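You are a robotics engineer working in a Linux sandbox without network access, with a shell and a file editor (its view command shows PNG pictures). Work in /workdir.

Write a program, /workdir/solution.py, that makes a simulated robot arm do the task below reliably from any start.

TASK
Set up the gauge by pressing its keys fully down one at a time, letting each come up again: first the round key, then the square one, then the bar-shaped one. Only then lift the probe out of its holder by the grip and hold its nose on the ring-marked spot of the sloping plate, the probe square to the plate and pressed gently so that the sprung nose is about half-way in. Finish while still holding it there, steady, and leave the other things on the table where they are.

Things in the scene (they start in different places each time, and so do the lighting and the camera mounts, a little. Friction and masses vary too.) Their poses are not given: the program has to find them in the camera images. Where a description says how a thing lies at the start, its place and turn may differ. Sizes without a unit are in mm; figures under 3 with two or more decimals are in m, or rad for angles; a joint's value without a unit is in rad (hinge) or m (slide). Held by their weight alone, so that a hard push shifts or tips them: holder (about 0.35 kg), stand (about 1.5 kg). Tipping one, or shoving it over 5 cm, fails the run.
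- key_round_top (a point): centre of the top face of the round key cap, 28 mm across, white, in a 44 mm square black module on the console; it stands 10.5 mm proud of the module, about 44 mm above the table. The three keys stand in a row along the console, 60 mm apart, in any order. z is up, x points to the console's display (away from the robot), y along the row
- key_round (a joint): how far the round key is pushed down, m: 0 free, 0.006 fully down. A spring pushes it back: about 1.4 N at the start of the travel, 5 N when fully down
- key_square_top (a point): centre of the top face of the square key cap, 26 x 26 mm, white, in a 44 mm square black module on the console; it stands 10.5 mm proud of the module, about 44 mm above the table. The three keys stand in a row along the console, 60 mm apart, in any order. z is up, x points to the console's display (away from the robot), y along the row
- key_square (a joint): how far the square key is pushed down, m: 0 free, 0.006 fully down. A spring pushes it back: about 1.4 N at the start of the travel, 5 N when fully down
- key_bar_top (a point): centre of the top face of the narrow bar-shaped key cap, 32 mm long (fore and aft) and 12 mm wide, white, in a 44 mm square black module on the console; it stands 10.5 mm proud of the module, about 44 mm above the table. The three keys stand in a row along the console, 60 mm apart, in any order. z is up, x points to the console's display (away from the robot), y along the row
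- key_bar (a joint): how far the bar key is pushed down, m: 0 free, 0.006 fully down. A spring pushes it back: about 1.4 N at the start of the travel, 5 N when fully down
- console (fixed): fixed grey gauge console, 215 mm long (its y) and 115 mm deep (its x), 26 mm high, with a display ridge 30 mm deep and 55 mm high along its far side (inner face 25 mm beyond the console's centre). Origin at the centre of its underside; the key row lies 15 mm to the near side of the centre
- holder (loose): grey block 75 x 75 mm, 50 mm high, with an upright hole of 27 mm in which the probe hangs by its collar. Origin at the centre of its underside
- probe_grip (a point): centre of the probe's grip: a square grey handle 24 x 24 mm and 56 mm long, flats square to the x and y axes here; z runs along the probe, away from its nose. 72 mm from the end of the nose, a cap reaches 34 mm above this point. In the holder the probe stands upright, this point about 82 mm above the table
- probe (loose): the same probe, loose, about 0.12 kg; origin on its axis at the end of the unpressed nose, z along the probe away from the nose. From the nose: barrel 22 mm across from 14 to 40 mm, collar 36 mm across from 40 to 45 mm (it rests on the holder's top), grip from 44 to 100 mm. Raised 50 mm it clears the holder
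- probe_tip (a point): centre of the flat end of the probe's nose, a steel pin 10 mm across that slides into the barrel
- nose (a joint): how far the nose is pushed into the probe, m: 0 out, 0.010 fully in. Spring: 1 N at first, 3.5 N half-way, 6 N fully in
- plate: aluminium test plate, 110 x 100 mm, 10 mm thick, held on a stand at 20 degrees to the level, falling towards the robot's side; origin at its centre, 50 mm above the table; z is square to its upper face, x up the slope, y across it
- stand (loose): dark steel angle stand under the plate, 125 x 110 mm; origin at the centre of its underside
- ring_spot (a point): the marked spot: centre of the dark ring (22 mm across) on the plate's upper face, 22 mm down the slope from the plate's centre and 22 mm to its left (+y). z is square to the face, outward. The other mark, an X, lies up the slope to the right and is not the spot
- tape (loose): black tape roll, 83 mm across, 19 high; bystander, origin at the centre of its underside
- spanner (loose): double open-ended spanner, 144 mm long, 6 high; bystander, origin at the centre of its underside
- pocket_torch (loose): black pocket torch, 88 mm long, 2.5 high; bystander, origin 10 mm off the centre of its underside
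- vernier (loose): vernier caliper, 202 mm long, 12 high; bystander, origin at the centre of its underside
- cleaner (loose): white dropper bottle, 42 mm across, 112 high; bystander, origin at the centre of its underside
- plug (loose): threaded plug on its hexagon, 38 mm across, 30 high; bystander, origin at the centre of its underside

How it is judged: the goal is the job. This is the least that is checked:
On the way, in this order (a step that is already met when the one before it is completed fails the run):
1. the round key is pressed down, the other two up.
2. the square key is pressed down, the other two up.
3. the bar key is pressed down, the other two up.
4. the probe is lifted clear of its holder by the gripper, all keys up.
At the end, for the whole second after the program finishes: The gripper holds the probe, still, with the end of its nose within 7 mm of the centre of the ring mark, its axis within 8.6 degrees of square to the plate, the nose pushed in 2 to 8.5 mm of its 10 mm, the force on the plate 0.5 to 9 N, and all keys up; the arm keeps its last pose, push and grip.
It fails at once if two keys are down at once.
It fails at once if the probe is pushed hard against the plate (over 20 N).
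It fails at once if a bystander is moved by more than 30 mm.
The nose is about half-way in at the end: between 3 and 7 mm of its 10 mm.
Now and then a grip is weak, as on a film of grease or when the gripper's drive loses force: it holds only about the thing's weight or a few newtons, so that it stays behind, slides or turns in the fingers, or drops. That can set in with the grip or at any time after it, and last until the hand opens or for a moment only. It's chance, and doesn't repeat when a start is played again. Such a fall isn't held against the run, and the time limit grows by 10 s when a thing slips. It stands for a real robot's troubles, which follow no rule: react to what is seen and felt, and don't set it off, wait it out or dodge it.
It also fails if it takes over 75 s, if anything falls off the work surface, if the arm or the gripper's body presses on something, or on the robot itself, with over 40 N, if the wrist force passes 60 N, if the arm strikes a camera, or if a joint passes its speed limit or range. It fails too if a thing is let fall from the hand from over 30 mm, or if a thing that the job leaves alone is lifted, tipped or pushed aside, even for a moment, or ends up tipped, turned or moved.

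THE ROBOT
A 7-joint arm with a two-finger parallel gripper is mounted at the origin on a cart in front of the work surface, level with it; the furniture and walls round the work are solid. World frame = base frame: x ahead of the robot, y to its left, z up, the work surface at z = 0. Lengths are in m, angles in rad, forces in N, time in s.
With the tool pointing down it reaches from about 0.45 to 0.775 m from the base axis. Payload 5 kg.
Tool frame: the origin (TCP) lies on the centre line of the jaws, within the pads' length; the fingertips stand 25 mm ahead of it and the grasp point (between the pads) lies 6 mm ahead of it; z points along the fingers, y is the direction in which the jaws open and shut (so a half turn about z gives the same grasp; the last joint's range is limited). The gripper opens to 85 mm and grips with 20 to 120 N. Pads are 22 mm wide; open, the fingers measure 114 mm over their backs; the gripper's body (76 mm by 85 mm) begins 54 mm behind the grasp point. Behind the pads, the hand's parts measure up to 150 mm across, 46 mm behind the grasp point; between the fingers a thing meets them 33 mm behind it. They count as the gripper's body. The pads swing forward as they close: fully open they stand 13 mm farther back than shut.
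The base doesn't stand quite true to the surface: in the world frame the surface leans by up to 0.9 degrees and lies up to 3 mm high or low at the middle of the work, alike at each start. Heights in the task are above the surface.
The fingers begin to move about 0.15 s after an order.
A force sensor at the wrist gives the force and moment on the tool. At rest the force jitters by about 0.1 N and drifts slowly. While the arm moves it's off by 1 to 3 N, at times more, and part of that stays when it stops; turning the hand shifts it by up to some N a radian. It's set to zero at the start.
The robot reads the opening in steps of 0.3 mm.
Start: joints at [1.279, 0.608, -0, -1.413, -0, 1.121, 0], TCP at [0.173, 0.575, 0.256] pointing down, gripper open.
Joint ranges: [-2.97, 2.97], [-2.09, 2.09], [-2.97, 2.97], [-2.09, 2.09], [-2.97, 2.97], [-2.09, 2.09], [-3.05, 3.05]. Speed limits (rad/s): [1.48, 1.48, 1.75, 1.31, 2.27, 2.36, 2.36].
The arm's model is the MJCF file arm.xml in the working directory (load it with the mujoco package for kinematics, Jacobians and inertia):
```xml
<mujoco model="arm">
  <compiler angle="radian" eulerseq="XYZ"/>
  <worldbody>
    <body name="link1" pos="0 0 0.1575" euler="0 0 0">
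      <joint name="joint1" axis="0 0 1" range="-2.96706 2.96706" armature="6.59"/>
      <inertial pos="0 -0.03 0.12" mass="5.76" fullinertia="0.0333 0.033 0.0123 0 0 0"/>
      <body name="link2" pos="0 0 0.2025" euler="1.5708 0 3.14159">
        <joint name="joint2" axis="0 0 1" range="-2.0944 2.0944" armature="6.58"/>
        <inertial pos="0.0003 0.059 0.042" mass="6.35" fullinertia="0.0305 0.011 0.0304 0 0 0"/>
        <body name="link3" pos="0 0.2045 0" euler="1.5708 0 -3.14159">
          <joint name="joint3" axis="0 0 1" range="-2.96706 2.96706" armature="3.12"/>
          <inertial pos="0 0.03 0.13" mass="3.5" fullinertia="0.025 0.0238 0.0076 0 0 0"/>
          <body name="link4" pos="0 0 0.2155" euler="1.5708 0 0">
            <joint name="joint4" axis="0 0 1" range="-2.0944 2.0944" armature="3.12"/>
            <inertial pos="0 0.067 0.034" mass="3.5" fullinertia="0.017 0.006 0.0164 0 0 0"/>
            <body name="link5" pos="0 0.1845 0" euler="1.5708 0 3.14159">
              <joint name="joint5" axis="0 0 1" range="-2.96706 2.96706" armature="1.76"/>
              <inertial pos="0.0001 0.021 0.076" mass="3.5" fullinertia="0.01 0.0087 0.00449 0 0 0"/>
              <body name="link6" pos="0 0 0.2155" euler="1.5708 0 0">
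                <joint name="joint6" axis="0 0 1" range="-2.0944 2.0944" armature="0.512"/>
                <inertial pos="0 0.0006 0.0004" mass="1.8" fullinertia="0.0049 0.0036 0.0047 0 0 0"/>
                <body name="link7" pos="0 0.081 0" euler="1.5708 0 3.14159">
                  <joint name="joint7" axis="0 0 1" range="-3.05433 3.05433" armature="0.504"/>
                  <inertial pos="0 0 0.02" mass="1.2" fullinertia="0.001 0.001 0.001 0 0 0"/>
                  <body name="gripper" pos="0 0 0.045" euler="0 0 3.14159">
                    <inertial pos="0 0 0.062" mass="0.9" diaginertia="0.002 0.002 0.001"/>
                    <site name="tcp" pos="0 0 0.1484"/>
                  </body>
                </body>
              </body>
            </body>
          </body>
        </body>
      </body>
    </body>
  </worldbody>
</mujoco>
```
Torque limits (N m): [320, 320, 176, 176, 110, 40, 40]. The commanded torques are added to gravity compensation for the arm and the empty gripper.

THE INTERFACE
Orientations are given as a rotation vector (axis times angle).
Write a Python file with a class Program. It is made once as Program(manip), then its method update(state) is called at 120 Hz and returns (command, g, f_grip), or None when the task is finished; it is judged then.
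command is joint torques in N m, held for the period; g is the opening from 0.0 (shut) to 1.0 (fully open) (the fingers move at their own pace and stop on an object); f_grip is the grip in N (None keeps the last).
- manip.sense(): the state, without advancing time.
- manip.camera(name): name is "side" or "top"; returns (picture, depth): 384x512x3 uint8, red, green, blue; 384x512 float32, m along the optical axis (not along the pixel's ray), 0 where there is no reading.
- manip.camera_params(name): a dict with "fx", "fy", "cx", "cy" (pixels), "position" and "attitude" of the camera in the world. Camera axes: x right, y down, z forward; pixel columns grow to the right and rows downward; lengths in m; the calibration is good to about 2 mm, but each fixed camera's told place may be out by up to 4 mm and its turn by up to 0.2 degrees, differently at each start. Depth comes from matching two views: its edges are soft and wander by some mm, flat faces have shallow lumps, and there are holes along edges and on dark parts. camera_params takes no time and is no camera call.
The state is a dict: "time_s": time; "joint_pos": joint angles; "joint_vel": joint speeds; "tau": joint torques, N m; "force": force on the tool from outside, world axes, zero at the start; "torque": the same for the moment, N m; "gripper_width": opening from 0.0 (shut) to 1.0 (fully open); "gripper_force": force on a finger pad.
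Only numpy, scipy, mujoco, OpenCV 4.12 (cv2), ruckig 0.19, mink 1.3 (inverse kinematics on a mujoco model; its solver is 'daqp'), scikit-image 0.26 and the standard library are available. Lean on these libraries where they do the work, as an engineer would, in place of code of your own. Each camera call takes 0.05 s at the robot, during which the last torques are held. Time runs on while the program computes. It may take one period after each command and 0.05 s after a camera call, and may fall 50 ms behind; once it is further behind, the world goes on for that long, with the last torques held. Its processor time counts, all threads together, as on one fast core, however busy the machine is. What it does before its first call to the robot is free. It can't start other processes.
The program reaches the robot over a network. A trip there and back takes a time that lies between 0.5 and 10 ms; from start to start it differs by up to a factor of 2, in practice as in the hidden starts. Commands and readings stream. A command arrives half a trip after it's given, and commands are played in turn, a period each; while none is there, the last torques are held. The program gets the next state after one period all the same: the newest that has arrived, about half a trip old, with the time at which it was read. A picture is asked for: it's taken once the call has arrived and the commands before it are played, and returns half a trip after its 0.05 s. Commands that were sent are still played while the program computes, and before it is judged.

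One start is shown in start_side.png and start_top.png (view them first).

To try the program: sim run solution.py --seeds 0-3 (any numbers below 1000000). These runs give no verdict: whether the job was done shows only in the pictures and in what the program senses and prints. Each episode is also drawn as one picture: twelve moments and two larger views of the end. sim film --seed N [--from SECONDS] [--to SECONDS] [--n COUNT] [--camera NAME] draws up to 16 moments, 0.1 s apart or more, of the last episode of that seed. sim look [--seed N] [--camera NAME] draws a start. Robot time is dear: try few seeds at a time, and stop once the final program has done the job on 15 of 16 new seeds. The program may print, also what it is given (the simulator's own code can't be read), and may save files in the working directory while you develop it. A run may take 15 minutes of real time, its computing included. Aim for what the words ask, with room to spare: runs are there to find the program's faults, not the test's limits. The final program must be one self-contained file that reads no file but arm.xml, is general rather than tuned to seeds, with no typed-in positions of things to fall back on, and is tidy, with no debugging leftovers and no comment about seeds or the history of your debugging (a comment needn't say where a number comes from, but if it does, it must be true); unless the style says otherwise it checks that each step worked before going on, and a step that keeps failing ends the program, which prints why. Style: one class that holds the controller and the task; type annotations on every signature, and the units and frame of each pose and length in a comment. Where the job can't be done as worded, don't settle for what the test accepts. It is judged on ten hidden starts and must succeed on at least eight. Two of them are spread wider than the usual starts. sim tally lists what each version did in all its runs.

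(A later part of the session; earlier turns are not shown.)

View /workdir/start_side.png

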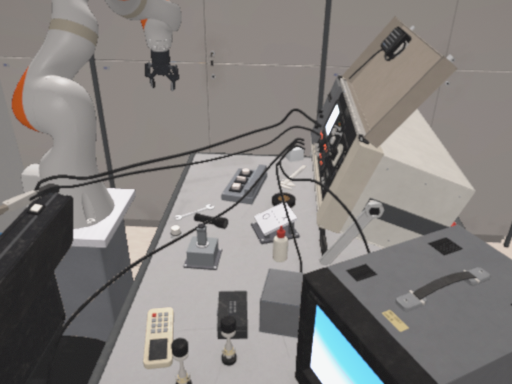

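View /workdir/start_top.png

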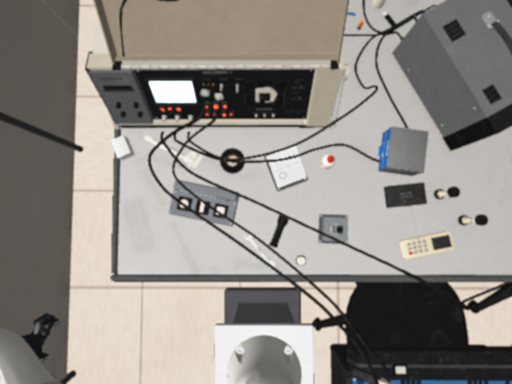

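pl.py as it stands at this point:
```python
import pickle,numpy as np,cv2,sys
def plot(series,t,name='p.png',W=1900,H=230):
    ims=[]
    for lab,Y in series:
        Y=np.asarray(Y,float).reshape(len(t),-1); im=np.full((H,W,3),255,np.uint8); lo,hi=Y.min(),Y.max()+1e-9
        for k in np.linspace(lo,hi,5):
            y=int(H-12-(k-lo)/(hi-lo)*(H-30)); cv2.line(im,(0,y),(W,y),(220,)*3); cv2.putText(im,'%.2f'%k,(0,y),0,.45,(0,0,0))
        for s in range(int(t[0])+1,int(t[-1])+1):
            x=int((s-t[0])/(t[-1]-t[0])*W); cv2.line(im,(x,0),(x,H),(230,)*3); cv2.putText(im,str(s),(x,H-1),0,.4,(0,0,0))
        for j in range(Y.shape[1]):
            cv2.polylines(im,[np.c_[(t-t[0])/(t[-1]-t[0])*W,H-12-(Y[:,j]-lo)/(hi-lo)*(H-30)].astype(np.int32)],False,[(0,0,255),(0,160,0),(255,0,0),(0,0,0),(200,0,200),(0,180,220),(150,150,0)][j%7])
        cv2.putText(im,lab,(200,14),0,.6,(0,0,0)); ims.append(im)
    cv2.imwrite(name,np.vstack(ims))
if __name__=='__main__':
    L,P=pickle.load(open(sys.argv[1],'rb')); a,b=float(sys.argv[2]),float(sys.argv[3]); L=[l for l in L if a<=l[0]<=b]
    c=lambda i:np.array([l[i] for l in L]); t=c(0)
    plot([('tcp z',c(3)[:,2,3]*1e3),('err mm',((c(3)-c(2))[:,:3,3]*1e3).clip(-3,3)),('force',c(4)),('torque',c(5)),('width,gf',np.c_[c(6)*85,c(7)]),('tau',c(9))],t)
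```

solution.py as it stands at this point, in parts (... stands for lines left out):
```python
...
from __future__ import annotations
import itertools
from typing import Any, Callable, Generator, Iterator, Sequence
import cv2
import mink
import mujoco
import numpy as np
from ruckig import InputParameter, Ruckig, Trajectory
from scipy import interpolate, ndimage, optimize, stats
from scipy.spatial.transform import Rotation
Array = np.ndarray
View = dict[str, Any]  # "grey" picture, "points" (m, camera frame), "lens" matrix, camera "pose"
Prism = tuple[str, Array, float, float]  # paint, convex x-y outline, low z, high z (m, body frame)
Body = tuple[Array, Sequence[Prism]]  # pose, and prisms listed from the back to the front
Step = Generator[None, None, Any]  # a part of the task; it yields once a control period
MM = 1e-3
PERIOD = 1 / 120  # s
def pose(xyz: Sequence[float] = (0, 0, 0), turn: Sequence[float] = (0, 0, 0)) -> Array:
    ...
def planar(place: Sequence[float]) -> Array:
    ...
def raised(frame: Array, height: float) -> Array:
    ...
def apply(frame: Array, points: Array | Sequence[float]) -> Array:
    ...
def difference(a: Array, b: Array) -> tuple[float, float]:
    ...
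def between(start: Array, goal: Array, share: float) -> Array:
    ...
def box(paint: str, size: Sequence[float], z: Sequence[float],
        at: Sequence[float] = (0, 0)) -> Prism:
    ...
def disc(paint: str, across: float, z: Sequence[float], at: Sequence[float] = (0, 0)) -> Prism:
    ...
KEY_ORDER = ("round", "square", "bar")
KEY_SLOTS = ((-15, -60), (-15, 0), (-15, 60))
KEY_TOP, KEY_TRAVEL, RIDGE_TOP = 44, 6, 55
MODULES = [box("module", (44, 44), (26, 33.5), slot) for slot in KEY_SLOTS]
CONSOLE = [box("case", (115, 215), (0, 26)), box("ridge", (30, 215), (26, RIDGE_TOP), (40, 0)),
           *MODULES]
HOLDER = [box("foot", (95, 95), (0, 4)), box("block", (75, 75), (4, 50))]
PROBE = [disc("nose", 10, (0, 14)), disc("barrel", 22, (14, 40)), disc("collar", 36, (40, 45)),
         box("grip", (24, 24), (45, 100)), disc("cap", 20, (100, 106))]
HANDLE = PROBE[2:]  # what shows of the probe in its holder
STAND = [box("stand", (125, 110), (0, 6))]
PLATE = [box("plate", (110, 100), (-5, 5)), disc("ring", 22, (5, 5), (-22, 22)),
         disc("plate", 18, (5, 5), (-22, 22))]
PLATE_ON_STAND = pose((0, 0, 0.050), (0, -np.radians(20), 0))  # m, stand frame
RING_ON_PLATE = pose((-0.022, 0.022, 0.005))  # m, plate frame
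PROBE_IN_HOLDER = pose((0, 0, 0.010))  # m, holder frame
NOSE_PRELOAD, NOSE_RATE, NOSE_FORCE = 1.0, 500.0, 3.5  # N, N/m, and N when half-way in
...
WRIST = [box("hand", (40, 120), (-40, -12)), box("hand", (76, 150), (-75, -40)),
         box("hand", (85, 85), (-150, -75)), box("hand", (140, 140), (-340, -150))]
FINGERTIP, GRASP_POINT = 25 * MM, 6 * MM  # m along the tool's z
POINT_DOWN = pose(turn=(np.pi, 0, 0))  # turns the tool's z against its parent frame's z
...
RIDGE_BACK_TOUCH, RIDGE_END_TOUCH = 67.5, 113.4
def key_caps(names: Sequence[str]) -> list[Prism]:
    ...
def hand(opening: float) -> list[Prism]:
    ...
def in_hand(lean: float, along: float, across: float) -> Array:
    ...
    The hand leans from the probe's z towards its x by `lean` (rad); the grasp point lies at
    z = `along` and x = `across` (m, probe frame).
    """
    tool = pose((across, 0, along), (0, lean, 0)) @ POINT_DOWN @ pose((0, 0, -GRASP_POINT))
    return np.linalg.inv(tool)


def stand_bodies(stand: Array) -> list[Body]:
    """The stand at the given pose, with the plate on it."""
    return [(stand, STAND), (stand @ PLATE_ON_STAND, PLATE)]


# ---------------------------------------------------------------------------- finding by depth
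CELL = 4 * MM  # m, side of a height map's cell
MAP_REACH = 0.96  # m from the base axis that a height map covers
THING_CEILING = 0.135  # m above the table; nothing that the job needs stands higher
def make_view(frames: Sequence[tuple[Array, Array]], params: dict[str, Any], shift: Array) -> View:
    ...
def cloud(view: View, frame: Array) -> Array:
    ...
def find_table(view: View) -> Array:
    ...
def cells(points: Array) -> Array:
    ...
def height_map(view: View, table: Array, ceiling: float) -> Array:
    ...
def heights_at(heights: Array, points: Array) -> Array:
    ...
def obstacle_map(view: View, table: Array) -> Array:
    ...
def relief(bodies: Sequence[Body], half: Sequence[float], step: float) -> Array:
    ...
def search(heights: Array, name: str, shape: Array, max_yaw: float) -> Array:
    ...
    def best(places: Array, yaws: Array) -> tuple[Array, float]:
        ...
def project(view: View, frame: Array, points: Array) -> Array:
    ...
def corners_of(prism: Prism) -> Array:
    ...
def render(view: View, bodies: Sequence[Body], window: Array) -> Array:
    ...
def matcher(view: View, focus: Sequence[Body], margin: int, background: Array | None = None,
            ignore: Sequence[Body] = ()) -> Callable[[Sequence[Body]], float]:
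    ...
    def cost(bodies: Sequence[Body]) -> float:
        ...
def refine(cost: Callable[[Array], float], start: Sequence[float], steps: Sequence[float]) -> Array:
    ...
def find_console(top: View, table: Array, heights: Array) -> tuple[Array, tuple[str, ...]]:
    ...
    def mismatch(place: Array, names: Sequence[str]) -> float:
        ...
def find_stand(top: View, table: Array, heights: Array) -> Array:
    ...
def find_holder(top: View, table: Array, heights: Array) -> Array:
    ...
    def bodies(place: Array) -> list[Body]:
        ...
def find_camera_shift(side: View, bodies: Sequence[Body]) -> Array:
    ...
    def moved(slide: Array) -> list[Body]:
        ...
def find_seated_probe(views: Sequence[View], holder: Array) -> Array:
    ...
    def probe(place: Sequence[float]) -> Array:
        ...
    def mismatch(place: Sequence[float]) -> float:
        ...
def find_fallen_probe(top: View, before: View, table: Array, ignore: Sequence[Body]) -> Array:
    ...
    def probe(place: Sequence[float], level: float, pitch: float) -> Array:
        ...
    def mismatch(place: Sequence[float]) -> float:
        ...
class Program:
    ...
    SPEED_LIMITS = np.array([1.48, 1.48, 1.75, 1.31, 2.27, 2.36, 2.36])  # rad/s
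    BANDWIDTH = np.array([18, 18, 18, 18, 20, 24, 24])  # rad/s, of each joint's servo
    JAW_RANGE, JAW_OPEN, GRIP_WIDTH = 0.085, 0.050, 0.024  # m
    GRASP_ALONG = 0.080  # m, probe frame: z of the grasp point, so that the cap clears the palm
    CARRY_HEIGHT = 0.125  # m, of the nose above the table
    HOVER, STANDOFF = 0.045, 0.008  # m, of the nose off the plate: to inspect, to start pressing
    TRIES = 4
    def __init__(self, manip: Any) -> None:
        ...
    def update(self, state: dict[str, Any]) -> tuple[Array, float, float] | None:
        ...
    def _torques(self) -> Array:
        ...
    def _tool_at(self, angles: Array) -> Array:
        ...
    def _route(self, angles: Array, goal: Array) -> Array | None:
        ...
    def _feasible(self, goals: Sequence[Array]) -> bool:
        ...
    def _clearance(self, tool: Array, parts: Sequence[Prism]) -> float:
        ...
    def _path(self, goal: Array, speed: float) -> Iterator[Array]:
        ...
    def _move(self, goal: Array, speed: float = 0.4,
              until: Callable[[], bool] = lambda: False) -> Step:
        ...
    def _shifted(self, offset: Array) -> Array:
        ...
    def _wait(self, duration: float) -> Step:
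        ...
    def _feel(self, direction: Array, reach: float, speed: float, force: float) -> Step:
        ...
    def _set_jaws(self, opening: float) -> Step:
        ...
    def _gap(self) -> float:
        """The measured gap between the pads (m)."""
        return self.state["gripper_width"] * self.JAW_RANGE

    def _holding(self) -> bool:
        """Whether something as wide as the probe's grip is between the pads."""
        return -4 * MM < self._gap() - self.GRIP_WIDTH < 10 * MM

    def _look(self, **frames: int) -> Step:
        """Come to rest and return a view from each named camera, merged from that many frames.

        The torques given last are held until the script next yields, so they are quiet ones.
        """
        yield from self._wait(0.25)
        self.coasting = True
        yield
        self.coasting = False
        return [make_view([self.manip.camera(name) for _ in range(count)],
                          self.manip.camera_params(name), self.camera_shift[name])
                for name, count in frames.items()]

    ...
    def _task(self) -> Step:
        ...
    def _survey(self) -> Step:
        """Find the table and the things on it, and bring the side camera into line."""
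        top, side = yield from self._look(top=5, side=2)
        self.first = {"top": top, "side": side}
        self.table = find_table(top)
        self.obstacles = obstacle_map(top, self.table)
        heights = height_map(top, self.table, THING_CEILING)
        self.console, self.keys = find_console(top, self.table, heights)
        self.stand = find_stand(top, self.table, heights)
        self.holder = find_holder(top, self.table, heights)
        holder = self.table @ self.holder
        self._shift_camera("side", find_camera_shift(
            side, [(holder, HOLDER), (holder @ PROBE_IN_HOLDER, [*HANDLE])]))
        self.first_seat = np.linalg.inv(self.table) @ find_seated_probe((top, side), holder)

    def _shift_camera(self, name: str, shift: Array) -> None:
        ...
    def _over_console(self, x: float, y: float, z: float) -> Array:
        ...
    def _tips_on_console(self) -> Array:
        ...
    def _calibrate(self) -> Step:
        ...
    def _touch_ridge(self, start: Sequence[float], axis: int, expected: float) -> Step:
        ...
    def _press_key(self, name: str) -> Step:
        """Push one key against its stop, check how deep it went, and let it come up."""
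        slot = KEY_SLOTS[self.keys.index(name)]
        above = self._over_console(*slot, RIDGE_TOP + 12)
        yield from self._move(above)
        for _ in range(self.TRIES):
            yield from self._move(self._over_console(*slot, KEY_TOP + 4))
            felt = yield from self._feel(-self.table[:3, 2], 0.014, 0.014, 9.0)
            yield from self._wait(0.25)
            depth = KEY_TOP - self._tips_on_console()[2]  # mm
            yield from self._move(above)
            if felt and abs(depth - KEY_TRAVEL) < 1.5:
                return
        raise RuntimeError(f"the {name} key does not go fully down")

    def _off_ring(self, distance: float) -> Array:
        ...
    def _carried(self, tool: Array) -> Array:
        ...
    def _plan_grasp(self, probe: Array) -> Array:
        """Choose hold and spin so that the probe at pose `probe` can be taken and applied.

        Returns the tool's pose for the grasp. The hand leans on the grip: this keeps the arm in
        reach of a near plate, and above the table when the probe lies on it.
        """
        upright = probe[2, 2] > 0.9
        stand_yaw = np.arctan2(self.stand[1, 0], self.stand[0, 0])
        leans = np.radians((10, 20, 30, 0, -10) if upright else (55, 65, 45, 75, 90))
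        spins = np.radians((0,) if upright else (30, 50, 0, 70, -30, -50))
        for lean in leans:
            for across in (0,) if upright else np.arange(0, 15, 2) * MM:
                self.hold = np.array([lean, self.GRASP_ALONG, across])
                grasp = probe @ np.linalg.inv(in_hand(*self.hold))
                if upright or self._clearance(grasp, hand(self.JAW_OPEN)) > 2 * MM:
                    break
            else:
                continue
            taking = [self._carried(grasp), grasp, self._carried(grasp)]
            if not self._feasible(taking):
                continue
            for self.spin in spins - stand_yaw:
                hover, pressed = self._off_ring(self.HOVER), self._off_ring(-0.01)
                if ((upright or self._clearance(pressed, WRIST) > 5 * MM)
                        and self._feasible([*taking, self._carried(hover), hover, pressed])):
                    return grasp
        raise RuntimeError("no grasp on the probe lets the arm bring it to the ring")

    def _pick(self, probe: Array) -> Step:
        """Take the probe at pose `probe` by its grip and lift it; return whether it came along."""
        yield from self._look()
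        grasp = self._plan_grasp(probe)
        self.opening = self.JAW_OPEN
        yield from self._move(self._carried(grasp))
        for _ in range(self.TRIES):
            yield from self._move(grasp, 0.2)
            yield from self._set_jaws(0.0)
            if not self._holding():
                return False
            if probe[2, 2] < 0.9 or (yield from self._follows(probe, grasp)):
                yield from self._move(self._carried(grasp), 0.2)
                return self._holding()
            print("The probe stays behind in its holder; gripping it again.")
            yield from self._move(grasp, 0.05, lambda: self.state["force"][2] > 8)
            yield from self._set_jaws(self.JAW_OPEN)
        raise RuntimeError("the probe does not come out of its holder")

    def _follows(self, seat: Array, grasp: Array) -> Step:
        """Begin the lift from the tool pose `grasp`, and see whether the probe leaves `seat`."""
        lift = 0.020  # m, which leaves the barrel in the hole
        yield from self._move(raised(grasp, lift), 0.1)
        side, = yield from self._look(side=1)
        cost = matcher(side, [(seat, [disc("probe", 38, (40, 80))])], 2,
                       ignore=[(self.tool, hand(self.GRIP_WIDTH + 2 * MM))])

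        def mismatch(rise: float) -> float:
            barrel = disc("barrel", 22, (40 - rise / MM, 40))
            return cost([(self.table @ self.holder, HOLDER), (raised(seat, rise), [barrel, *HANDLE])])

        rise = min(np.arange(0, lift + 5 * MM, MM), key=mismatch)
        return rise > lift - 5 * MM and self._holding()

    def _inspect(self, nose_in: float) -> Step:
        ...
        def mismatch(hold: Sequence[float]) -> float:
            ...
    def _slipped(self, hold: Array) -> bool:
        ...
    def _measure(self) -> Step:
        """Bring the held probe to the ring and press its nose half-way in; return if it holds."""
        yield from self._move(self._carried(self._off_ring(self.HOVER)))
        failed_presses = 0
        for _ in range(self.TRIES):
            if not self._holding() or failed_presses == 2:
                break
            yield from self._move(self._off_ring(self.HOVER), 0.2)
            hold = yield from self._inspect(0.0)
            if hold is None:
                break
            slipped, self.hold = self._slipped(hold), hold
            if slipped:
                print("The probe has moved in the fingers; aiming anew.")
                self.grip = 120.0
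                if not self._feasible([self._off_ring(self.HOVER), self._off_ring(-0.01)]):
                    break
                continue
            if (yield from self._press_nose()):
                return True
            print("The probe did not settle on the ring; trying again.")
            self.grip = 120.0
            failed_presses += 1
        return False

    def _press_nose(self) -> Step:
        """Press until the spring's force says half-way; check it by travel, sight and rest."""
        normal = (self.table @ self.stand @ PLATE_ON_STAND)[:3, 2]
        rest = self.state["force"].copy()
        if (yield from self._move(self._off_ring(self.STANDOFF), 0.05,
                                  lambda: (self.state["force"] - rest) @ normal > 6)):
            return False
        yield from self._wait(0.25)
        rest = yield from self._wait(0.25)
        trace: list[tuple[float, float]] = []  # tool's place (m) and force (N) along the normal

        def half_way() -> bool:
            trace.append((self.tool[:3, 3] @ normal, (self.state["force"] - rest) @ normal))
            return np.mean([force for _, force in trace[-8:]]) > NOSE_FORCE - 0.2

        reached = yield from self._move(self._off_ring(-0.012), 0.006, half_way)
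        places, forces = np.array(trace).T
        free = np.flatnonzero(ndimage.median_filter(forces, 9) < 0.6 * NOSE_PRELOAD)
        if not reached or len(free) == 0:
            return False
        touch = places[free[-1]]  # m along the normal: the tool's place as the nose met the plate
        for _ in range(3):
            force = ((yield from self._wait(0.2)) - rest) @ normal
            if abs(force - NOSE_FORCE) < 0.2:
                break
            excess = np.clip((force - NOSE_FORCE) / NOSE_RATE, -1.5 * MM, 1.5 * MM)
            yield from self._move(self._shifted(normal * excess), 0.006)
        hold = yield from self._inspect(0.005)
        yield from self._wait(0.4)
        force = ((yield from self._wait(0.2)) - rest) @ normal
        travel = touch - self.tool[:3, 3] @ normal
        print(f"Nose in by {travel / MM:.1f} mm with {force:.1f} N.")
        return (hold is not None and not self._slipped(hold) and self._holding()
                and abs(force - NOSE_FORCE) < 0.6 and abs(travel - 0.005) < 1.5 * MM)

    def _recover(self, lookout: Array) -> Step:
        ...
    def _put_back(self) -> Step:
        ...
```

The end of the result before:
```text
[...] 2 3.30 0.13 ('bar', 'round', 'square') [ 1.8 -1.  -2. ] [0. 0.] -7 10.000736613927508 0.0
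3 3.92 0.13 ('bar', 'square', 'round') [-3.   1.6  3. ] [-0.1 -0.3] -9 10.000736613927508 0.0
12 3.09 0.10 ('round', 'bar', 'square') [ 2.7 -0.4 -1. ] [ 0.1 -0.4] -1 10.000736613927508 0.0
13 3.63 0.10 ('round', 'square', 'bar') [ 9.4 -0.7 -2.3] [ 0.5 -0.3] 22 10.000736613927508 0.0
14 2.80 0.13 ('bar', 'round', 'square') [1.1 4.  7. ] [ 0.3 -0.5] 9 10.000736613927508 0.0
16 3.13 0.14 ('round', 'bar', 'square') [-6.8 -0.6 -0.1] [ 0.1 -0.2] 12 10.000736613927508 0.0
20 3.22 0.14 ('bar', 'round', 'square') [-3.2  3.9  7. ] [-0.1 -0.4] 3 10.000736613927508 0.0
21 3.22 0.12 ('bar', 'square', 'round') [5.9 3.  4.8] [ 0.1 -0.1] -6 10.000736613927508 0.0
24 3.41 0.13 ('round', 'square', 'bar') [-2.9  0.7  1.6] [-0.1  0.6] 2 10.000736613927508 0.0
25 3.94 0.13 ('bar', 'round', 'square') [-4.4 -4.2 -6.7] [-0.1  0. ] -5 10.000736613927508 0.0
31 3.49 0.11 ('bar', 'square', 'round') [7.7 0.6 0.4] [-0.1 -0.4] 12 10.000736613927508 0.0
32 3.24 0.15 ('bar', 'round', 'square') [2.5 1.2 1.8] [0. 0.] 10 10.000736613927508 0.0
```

```bash
cd /workdir; cat solution.py hook.py > dev.py; time sim run dev.py --seeds 0-3
```

```text
seed 0: ran (34.47 s, 1.28 s of it while the program computed)
  peaks (forces smoothed over 0.04 s; joint_speed as a share of its limit): {'wrist_N': 13.0, 'joint_speed': 0.64}
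  printed:
    id 484952
    t 11.3 ('square', 'round', 'bar') shift [-3.3 -0.1 -1.7] [-0.7  0.1 -1.7] stand [ 642.9 -101.7]
     key depth 5.4 F 8.6 key depth 5.3 F 7.7 key depth 5.4 F 7.7
     t 24.5 gap 23.2 [ 0.6 -0.6  0.7] hold [10. 80.  0.]
     t 28.1 seen [10.5 79.3  0. ] tip diff [ 0.6  0.  -0.8] gf 59
     t 32.3 seen [10.7 79.9 -0.2] tip diff [ 0.6 -0.   0.5] gf 59
    Nose in by 4.5 mm with 3.5 N.
    Done at 33.1 s: the nose is held on the ring.
seed 1: ran (35.49 s, 1.18 s of it while the program computed)
  peaks (forces smoothed over 0.04 s; joint_speed as a share of its limit): {'wrist_N': 13.14, 'joint_speed': 0.67}
  printed:
    id 487208
    t 10.2 ('round', 'bar', 'square') shift [ 2.7 -5.4  4.6] [-1.7 -6.2  3.7] stand [536.9 -56.7]
     key depth 5.1 F 8.4 key depth 5.3 F 7.4 key depth 5.2 F 7.7
     t 23.4 gap 23.2 [-0.1  0.2  1.9] hold [10. 80.  0.]
    The probe stays behind in its holder; gripping it again.
    
     t 25.2 gap 49.9 [-0.2  0.   0.1] hold [10. 80.  0.]
    
     t 25.7 gap 23.2 [-0.   0.1  2.3] hold [10. 80.  0.]
     t 29.1 seen [10.6 79.9  0.5] tip diff [ 0.2  0.  -0.1] gf 59
     t 33.3 seen [11.  80.5  0.7] tip diff [ 0.6 -0.   0.5] gf 59
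    Nose in by 4.2 mm with 3.3 N.
    Done at 34.1 s: the nose is held on the ring.
seed 2: ran (34.17 s, 1.23 s of it while the program computed)
  peaks (forces smoothed over 0.04 s; joint_speed as a share of its limit): {'wrist_N': 12.8, 'joint_speed': 0.64}
  printed:
    id 471670
    t 11.1 ('bar', 'round', 'square') shift [-3.  -2.  -0.6] [-1.  -3.  -2.7] stand [658.9 -75.4]
     key depth 5.3 F 8.1 key depth 5.4 F 8.1 key depth 5.2 F 8.3
     t 24.0 gap 23.7 [-0.1 -0.   2.8] hold [10. 80.  0.]
     t 27.8 seen [10.6 79.4  0.8] tip diff [-0.1  0.  -0.6] gf 58
     t 32.0 seen [11.7 79.6  2.1] tip diff [ 0.2 -0.   0.2] gf 58
    Nose in by 5.0 mm with 3.5 N.
    Done at 32.8 s: the nose is held on the ring.
seed 3: ran (33.34 s, 1.24 s of it while the program computed)
  peaks (forces smoothed over 0.04 s; joint_speed as a share of its limit): {'wrist_N': 13.03, 'joint_speed': 0.62}
  printed:
    id 487163
    t 10.0 ('bar', 'square', 'round') shift [ 0.7  4.2 -1.7] [-2.2  5.6  1. ] stand [530.2  30.2]
     key depth 5.6 F 6.8 key depth 5.8 F 8.0 key depth 5.9 F 7.4
     t 22.8 gap 23.4 [ 0.3 -0.   1.6] hold [10. 80.  0.]
     t 26.5 seen [10.1 82.2 -0.1] tip diff [ 0.6 -0.   2.2] gf 58
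     t 31.2 seen [10.5 82.7  0.3] tip diff [ 0.3 -0.   0.4] gf 59
    Nose in by 4.9 mm with 3.6 N.
    Done at 32.0 s: the nose is held on the ring.
seed 0 drawn, picture: /workdir/pics/film_19_0.png
seed 1 drawn, picture: /workdir/pics/film_19_1.png
seed 2 drawn, picture: /workdir/pics/film_19_2.png
seed 3 drawn, picture: /workdir/pics/film_19_3.png
4 run

real	3m33.392s
user	0m0.052s
sys	0m0.015s
```

View /workdir/pics/film_19_1.png

```bash
cd /workdir; python pl.py logs/487208.pkl 0 60; cat > lk.py <<'E'
import pickle,sys,cv2,numpy as np
from solution import *
rows=[]
for n in sys.argv[1:]:
    L,(looks,K)=pickle.load(open(f'logs/{n}.pkl','rb')); o=[]
    for t,vs,tool,hold in looks[1:]:
        if len(vs)>1: continue
        v=vs[0]; u,w,_=project(v,tool,np.array([[0,0,.03]]))[0].astype(int); im=cv2.resize(v['grey'][w-30:w+34,u-30:u+30],None,fx=5,fy=5,interpolation=cv2.INTER_CUBIC).clip(0,255).astype(np.uint8); cv2.putText(im,'%.1f'%t,(0,14),0,.5,255); o.append(im)
    rows.append(np.hstack(o))
W=max(r.shape[1] for r in rows); cv2.imwrite('m.png',np.vstack([np.pad(r,((0,0),(0,W-r.shape[1]))) for r in rows]))
E
python lk.py 484952 487208 471670 487163
```

View /workdir/p.png

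View /workdir/m.png

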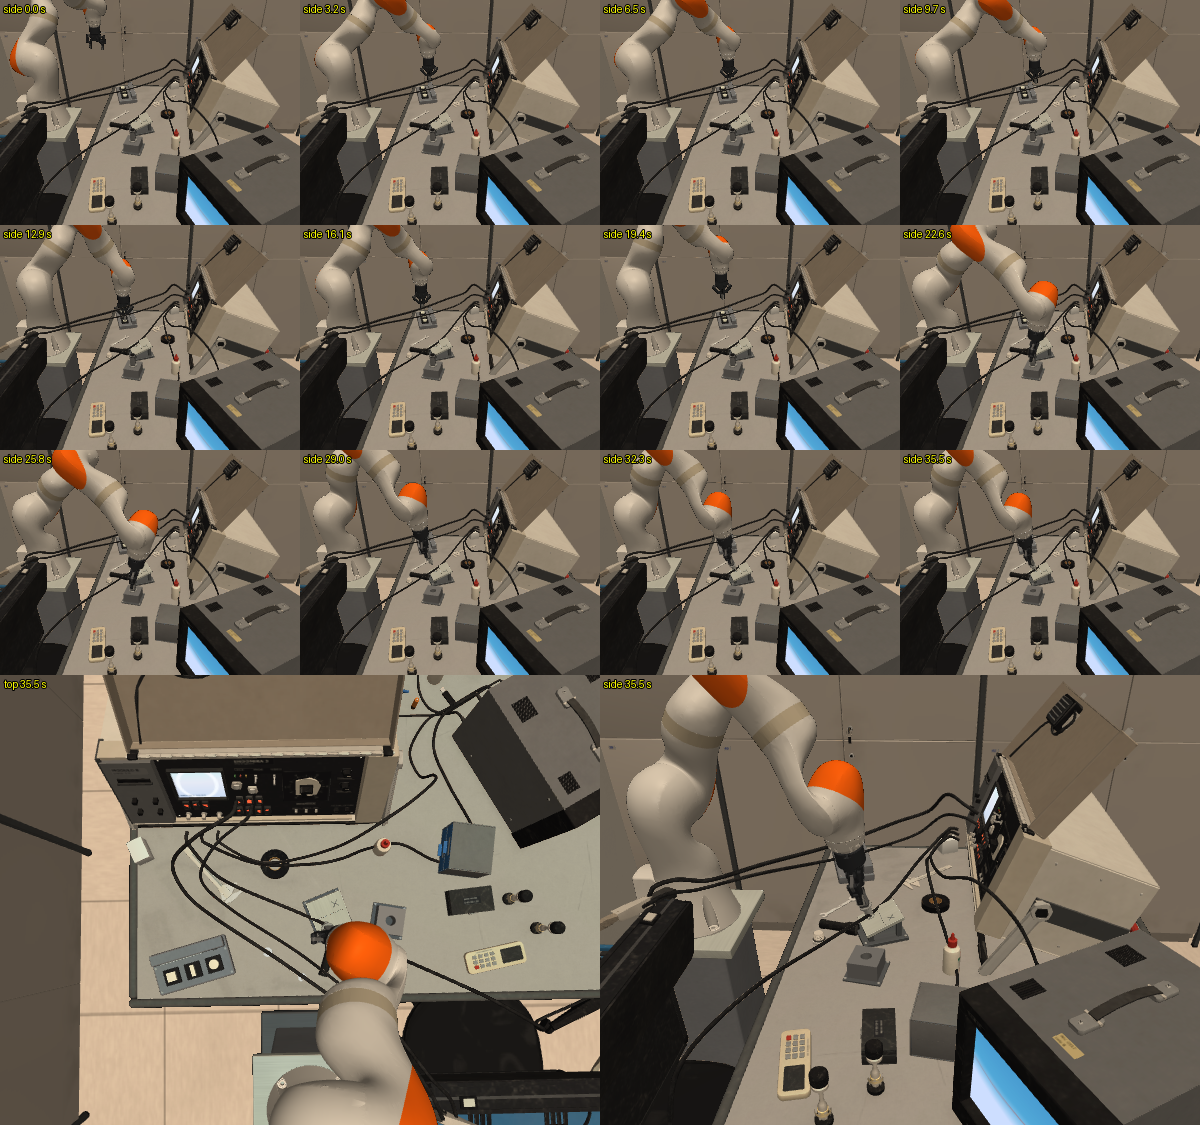

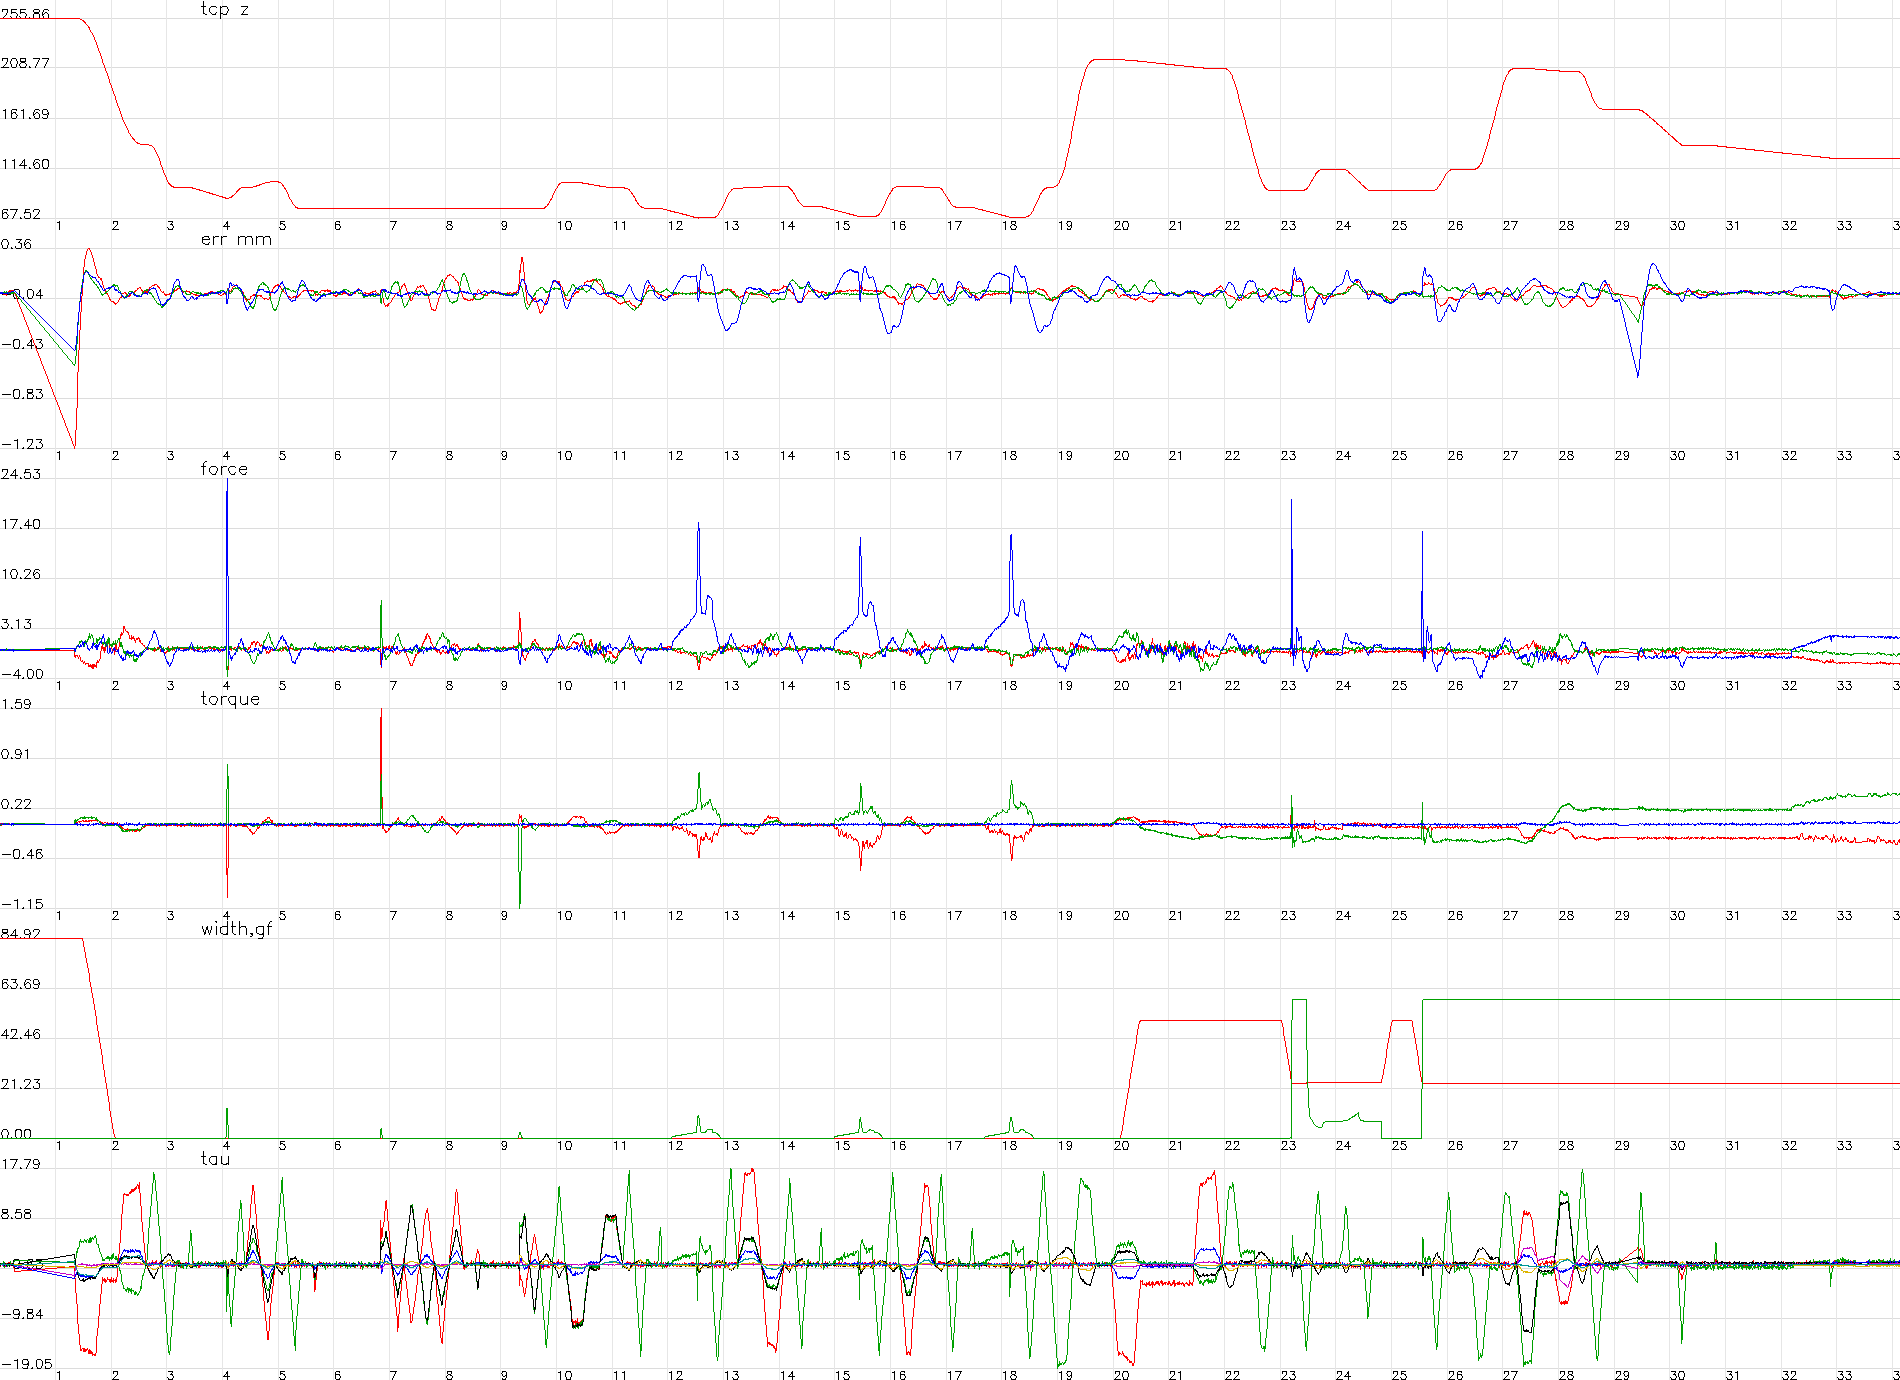

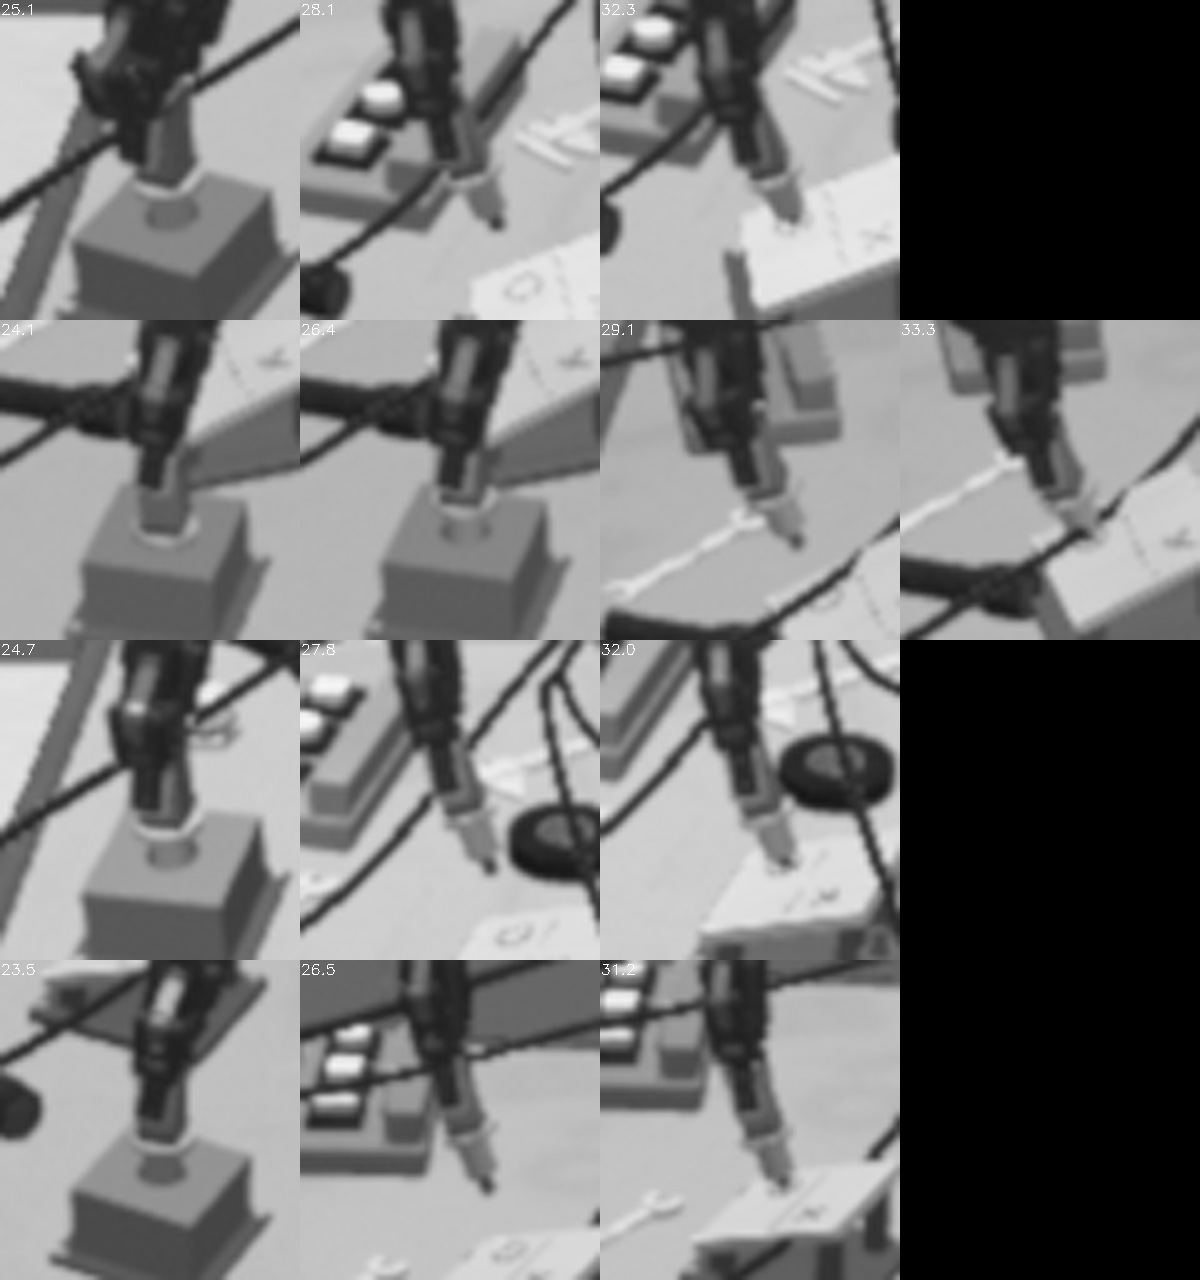

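```bash
cd /workdir; python - <<'E'
s=open('solution.py').read()
def rep(a,b):
    global s
    assert s.count(a)==1,a
    s=s.replace(a,b)
rep('''    def _look(self''','''    def _firm(self) -> bool:
        """Whether the probe is held, and the pads press on it with a good part of their order."""
        return self._holding() and self.state["gripper_force"] > 25.0

    def _look(self''')
rep('''            if probe[2, 2] < 0.9 or (yield from self._follows(probe, grasp)):
                yield from self._move(self._carried(grasp), 0.2)
                return self._holding()
            print("The probe stays behind in its holder; gripping it again.")
            yield from self._move(grasp, 0.05, lambda: self.state["force"][2] > 8)
            yield from self._set_jaws(self.JAW_OPEN)
        raise RuntimeError("the probe does not come out of its holder")
''','''            if (yield from self._follows(probe, grasp)):
                yield from self._move(self._carried(grasp), 0.2)
                if self._firm() or not self._holding():
                    return self._holding()
                yield from self._move(raised(grasp, 0.07), 0.2)
            print("The grip is weak; setting the probe down to grip it again.")
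            yield from self._move(grasp, 0.05, lambda: self.state["force"][2] > 8)
            yield from self._set_jaws(self.JAW_OPEN)
        raise RuntimeError("the probe does not come along with the hand")
''')
rep('''        yield from self._move(raised(grasp, lift), 0.1)
''','''        yield from self._move(raised(grasp, lift), 0.1)
        if not upright(seat):
            return self._firm()
''')
rep("return rise > lift - 5 * MM and self._holding()","return rise > lift - 5 * MM and self._firm()")
rep("        upright = probe[2, 2] > 0.9\n","        seated = upright(probe)\n")
s=s.replace("if upright else","if seated else").replace("if upright or","if seated or").replace("((upright or","((seated or")
rep('''def stand_bodies''','''def upright(probe: Array) -> bool:
    """Whether the probe at this pose stands, as in its holder, rather than lies."""
    return probe[2, 2] > 0.9


def stand_bodies''')
rep("if not self._holding() or failed_presses == 2:","if not self._firm() or failed_presses == 2:")
rep("not self._slipped(hold) and self._holding()","not self._slipped(hold) and self._firm()")
rep("abs(depth - KEY_TRAVEL) < 1.5","abs(depth - KEY_TRAVEL) < 2")
rep('''            yield from self._wait(0.25)
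            depth''','''            yield from self._move(self._shifted(-0.4 * MM * self.table[:3, 2]))
            yield from self._wait(0.25)
            depth''')
rep("[*HANDLE])]))","HANDLE)]))")
open('solution.py','w').write(s)
E
cat solution.py hook.py > dev.py; time sim run dev.py --seeds 12,13,14,16,20,24,25,31 | grep -v '^ *$' | grep -v drawn
```

```text
seed 12: ran (36.62 s, 1.43 s of it while the program computed)
  peaks (forces smoothed over 0.04 s; joint_speed as a share of its limit): {'wrist_N': 16.8, 'joint_speed': 0.64}
  printed:
    id 468910
    t 10.9 ('round', 'bar', 'square') shift [-0.2 -3.   1.4] [ 2.3 -3.4  0.4] stand [ 636.9 -153.8]
     key depth 5.2 F 14.2 key depth 5.4 F 13.7 key depth 5.3 F 12.6
     t 24.3 gap 23.2 [-0.1  0.4  1.9] hold [10. 80.  0.]
    The grip is weak; setting the probe down to grip it again.
     t 26.2 gap 49.9 [-0.1  0.5  0.3] hold [10. 80.  0.]
     t 26.7 gap 23.2 [-0.2  0.7  3.1] hold [10. 80.  0.]
     t 30.2 seen [10.1 78.5  0.4] tip diff [-0.5  0.  -1.4] gf 59
     t 34.4 seen [11.  79.1  1.1] tip diff [ 0.7 -0.   0.5] gf 59
    Nose in by 4.7 mm with 3.3 N.
    Done at 35.2 s: the nose is held on the ring.
seed 13: ran (35.06 s, 1.57 s of it while the program computed)
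  peaks (forces smoothed over 0.04 s; joint_speed as a share of its limit): {'wrist_N': 15.95, 'joint_speed': 0.63}
  printed:
    id 487530
    t 11.5 ('round', 'square', 'bar') shift [-6.2 -2.   0.7] [ 3.1 -2.8 -1.6] stand [ 612.9 -139.4]
     key depth 5.0 F 13.3 key depth 5.1 F 12.9 key depth 5.2 F 12.3
     t 24.9 gap 23.2 [0.3 0.2 1.4] hold [10. 80.  0.]
     t 28.4 seen [10.3 80.4  0.5] tip diff [-0.  -0.   0.4] gf 59
     t 32.9 seen [10.7 81.2  0.7] tip diff [ 0.5 -0.   0.7] gf 59
    Nose in by 4.6 mm with 3.4 N.
    Done at 33.7 s: the nose is held on the ring.
seed 14: ran (34.49 s, 1.37 s of it while the program computed)
  peaks (forces smoothed over 0.04 s; joint_speed as a share of its limit): {'wrist_N': 15.85, 'joint_speed': 0.63}
  printed:
    id 462825
    t 11.3 ('bar', 'round', 'square') shift [ 2.7 -4.5 -2.8] [ 3.8 -0.5  4.1] stand [ 627.4 -120.4]
     key depth 5.7 F 12.4 key depth 5.7 F 13.2 key depth 5.8 F 13.3
     t 24.5 gap 23.2 [0.3 0.2 0.9] hold [10. 80.  0.]
     t 28.1 seen [10.3 79.8  0.7] tip diff [-0.2  0.  -0.2] gf 59
     t 32.3 seen [10.4 80.3  0.5] tip diff [ 0.4 -0.   0.5] gf 59
    Nose in by 4.8 mm with 3.4 N.
    Done at 33.1 s: the nose is held on the ring.
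seed 16: ran (33.92 s, 1.24 s of it while the program computed)
  peaks (forces smoothed over 0.04 s; joint_speed as a share of its limit): {'wrist_N': 15.85, 'joint_speed': 0.63}
  printed:
    id 460394
    t 10.1 ('round', 'bar', 'square') shift [3.5 3.  1.4] [-3.4  2.3  1.2] stand [623.6 -53.2]
     key depth 5.9 F 13.3 key depth 5.6 F 12.4 key depth 5.8 F 12.6
     t 24.0 gap 23.2 [ 0.  -0.   1.9] hold [10. 80.  0.]
     t 27.8 seen [10.6 79.2  1.2] tip diff [-0.5  0.  -0.7] gf 59
     t 31.8 seen [11.9 80.   2.2] tip diff [ 1.  -0.   0.7] gf 59
    Nose in by 4.5 mm with 3.4 N.
    Done at 32.6 s: the nose is held on the ring.
seed 20: ran (34.57 s, 1.84 s of it while the program computed)
  peaks (forces smoothed over 0.04 s; joint_speed as a share of its limit): {'wrist_N': 16.85, 'joint_speed': 0.64}
  printed:
    id 492708
    t 10.8 ('bar', 'round', 'square') shift [ 1.9  6.3 -5.9] [-1.1 10.1  0.9] stand [583.  -16.6]
     key depth 5.9 F 14.1 key depth 5.7 F 12.2 key depth 6.0 F 14.1
     t 24.4 gap 23.2 [ 0.7 -0.4  1.6] hold [10. 80.  0.]
     t 28.2 seen [10.1 79.3  1. ] tip diff [-0.9  0.  -0.5] gf 59
     t 32.4 seen [10.4 79.4  1.4] tip diff [-0.  -0.   0.1] gf 59
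    Nose in by 5.0 mm with 3.5 N.
    Done at 33.2 s: the nose is held on the ring.
seed 24: ran (34.37 s, 1.46 s of it while the program computed)
  peaks (forces smoothed over 0.04 s; joint_speed as a share of its limit): {'wrist_N': 16.85, 'joint_speed': 0.63}
  printed:
    id 486940
    t 10.7 ('round', 'square', 'bar') shift [ 2.5 -4.4  2.6] [-0.5 -3.6  4.4] stand [635.8  41. ]
     key depth 5.4 F 14.2 key depth 5.5 F 13.5 key depth 5.6 F 12.9
     t 24.4 gap 23.4 [0.2 0.6 2.6] hold [10. 80.  0.]
     t 28.0 seen [11.1 79.7  0. ] tip diff [ 1.5  0.  -0.5] gf 58
     t 32.2 seen [11.7 80.1 -0.2] tip diff [ 1.1 -0.   0.2] gf 58
    Nose in by 4.7 mm with 3.5 N.
    Done at 33.0 s: the nose is held on the ring.
seed 25: ran (33.17 s, 1.34 s of it while the program computed)
  peaks (forces smoothed over 0.04 s; joint_speed as a share of its limit): {'wrist_N': 17.31, 'joint_speed': 0.64}
  printed:
    id 469693
    t 10.1 ('bar', 'round', 'square') shift [4.9 1.6 4.4] [ 0.3 -2.6 -2.3] stand [ 635.6 -137.1]
     key depth 5.9 F 14.7 key depth 5.8 F 14.3 key depth 6.0 F 14.5
     t 23.3 gap 23.2 [-0.   0.1  2.4] hold [10. 80.  0.]
     t 26.9 seen [10.4 80.5 -0. ] tip diff [ 0.6 -0.   0.4] gf 58
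     t 31.0 seen [11.  80.7  0.4] tip diff [ 0.4 -0.   0.1] gf 59
    Nose in by 4.6 mm with 3.4 N.
    Done at 31.8 s: the nose is held on the ring.
seed 31: ran (33.1 s, 1.06 s of it while the program computed)
  peaks (forces smoothed over 0.04 s; joint_speed as a share of its limit): {'wrist_N': 16.35, 'joint_speed': 0.64}
  printed:
    id 455935
    t 10.8 ('bar', 'square', 'round') shift [-2.1 -2.6  2.9] [ 5.6 -2.1  3.1] stand [ 656.3 -148.9]
     key depth 5.5 F 13.7 key depth 5.4 F 11.8 key depth 5.3 F 13.8
     t 23.5 gap 23.2 [ 0.3 -0.5  2.1] hold [10. 80.  0.]
     t 26.7 seen [10.1 80.3 -0.1] tip diff [ 0.4 -0.   0.2] gf 59
     t 31.0 seen [10.5 81.   0.1] tip diff [ 0.3 -0.   0.7] gf 59
    Nose in by 4.7 mm with 3.4 N.
    Done at 31.8 s: the nose is held on the ring.
8 run

real	5m56.489s
user	0m0.068s
sys	0m0.013s
```

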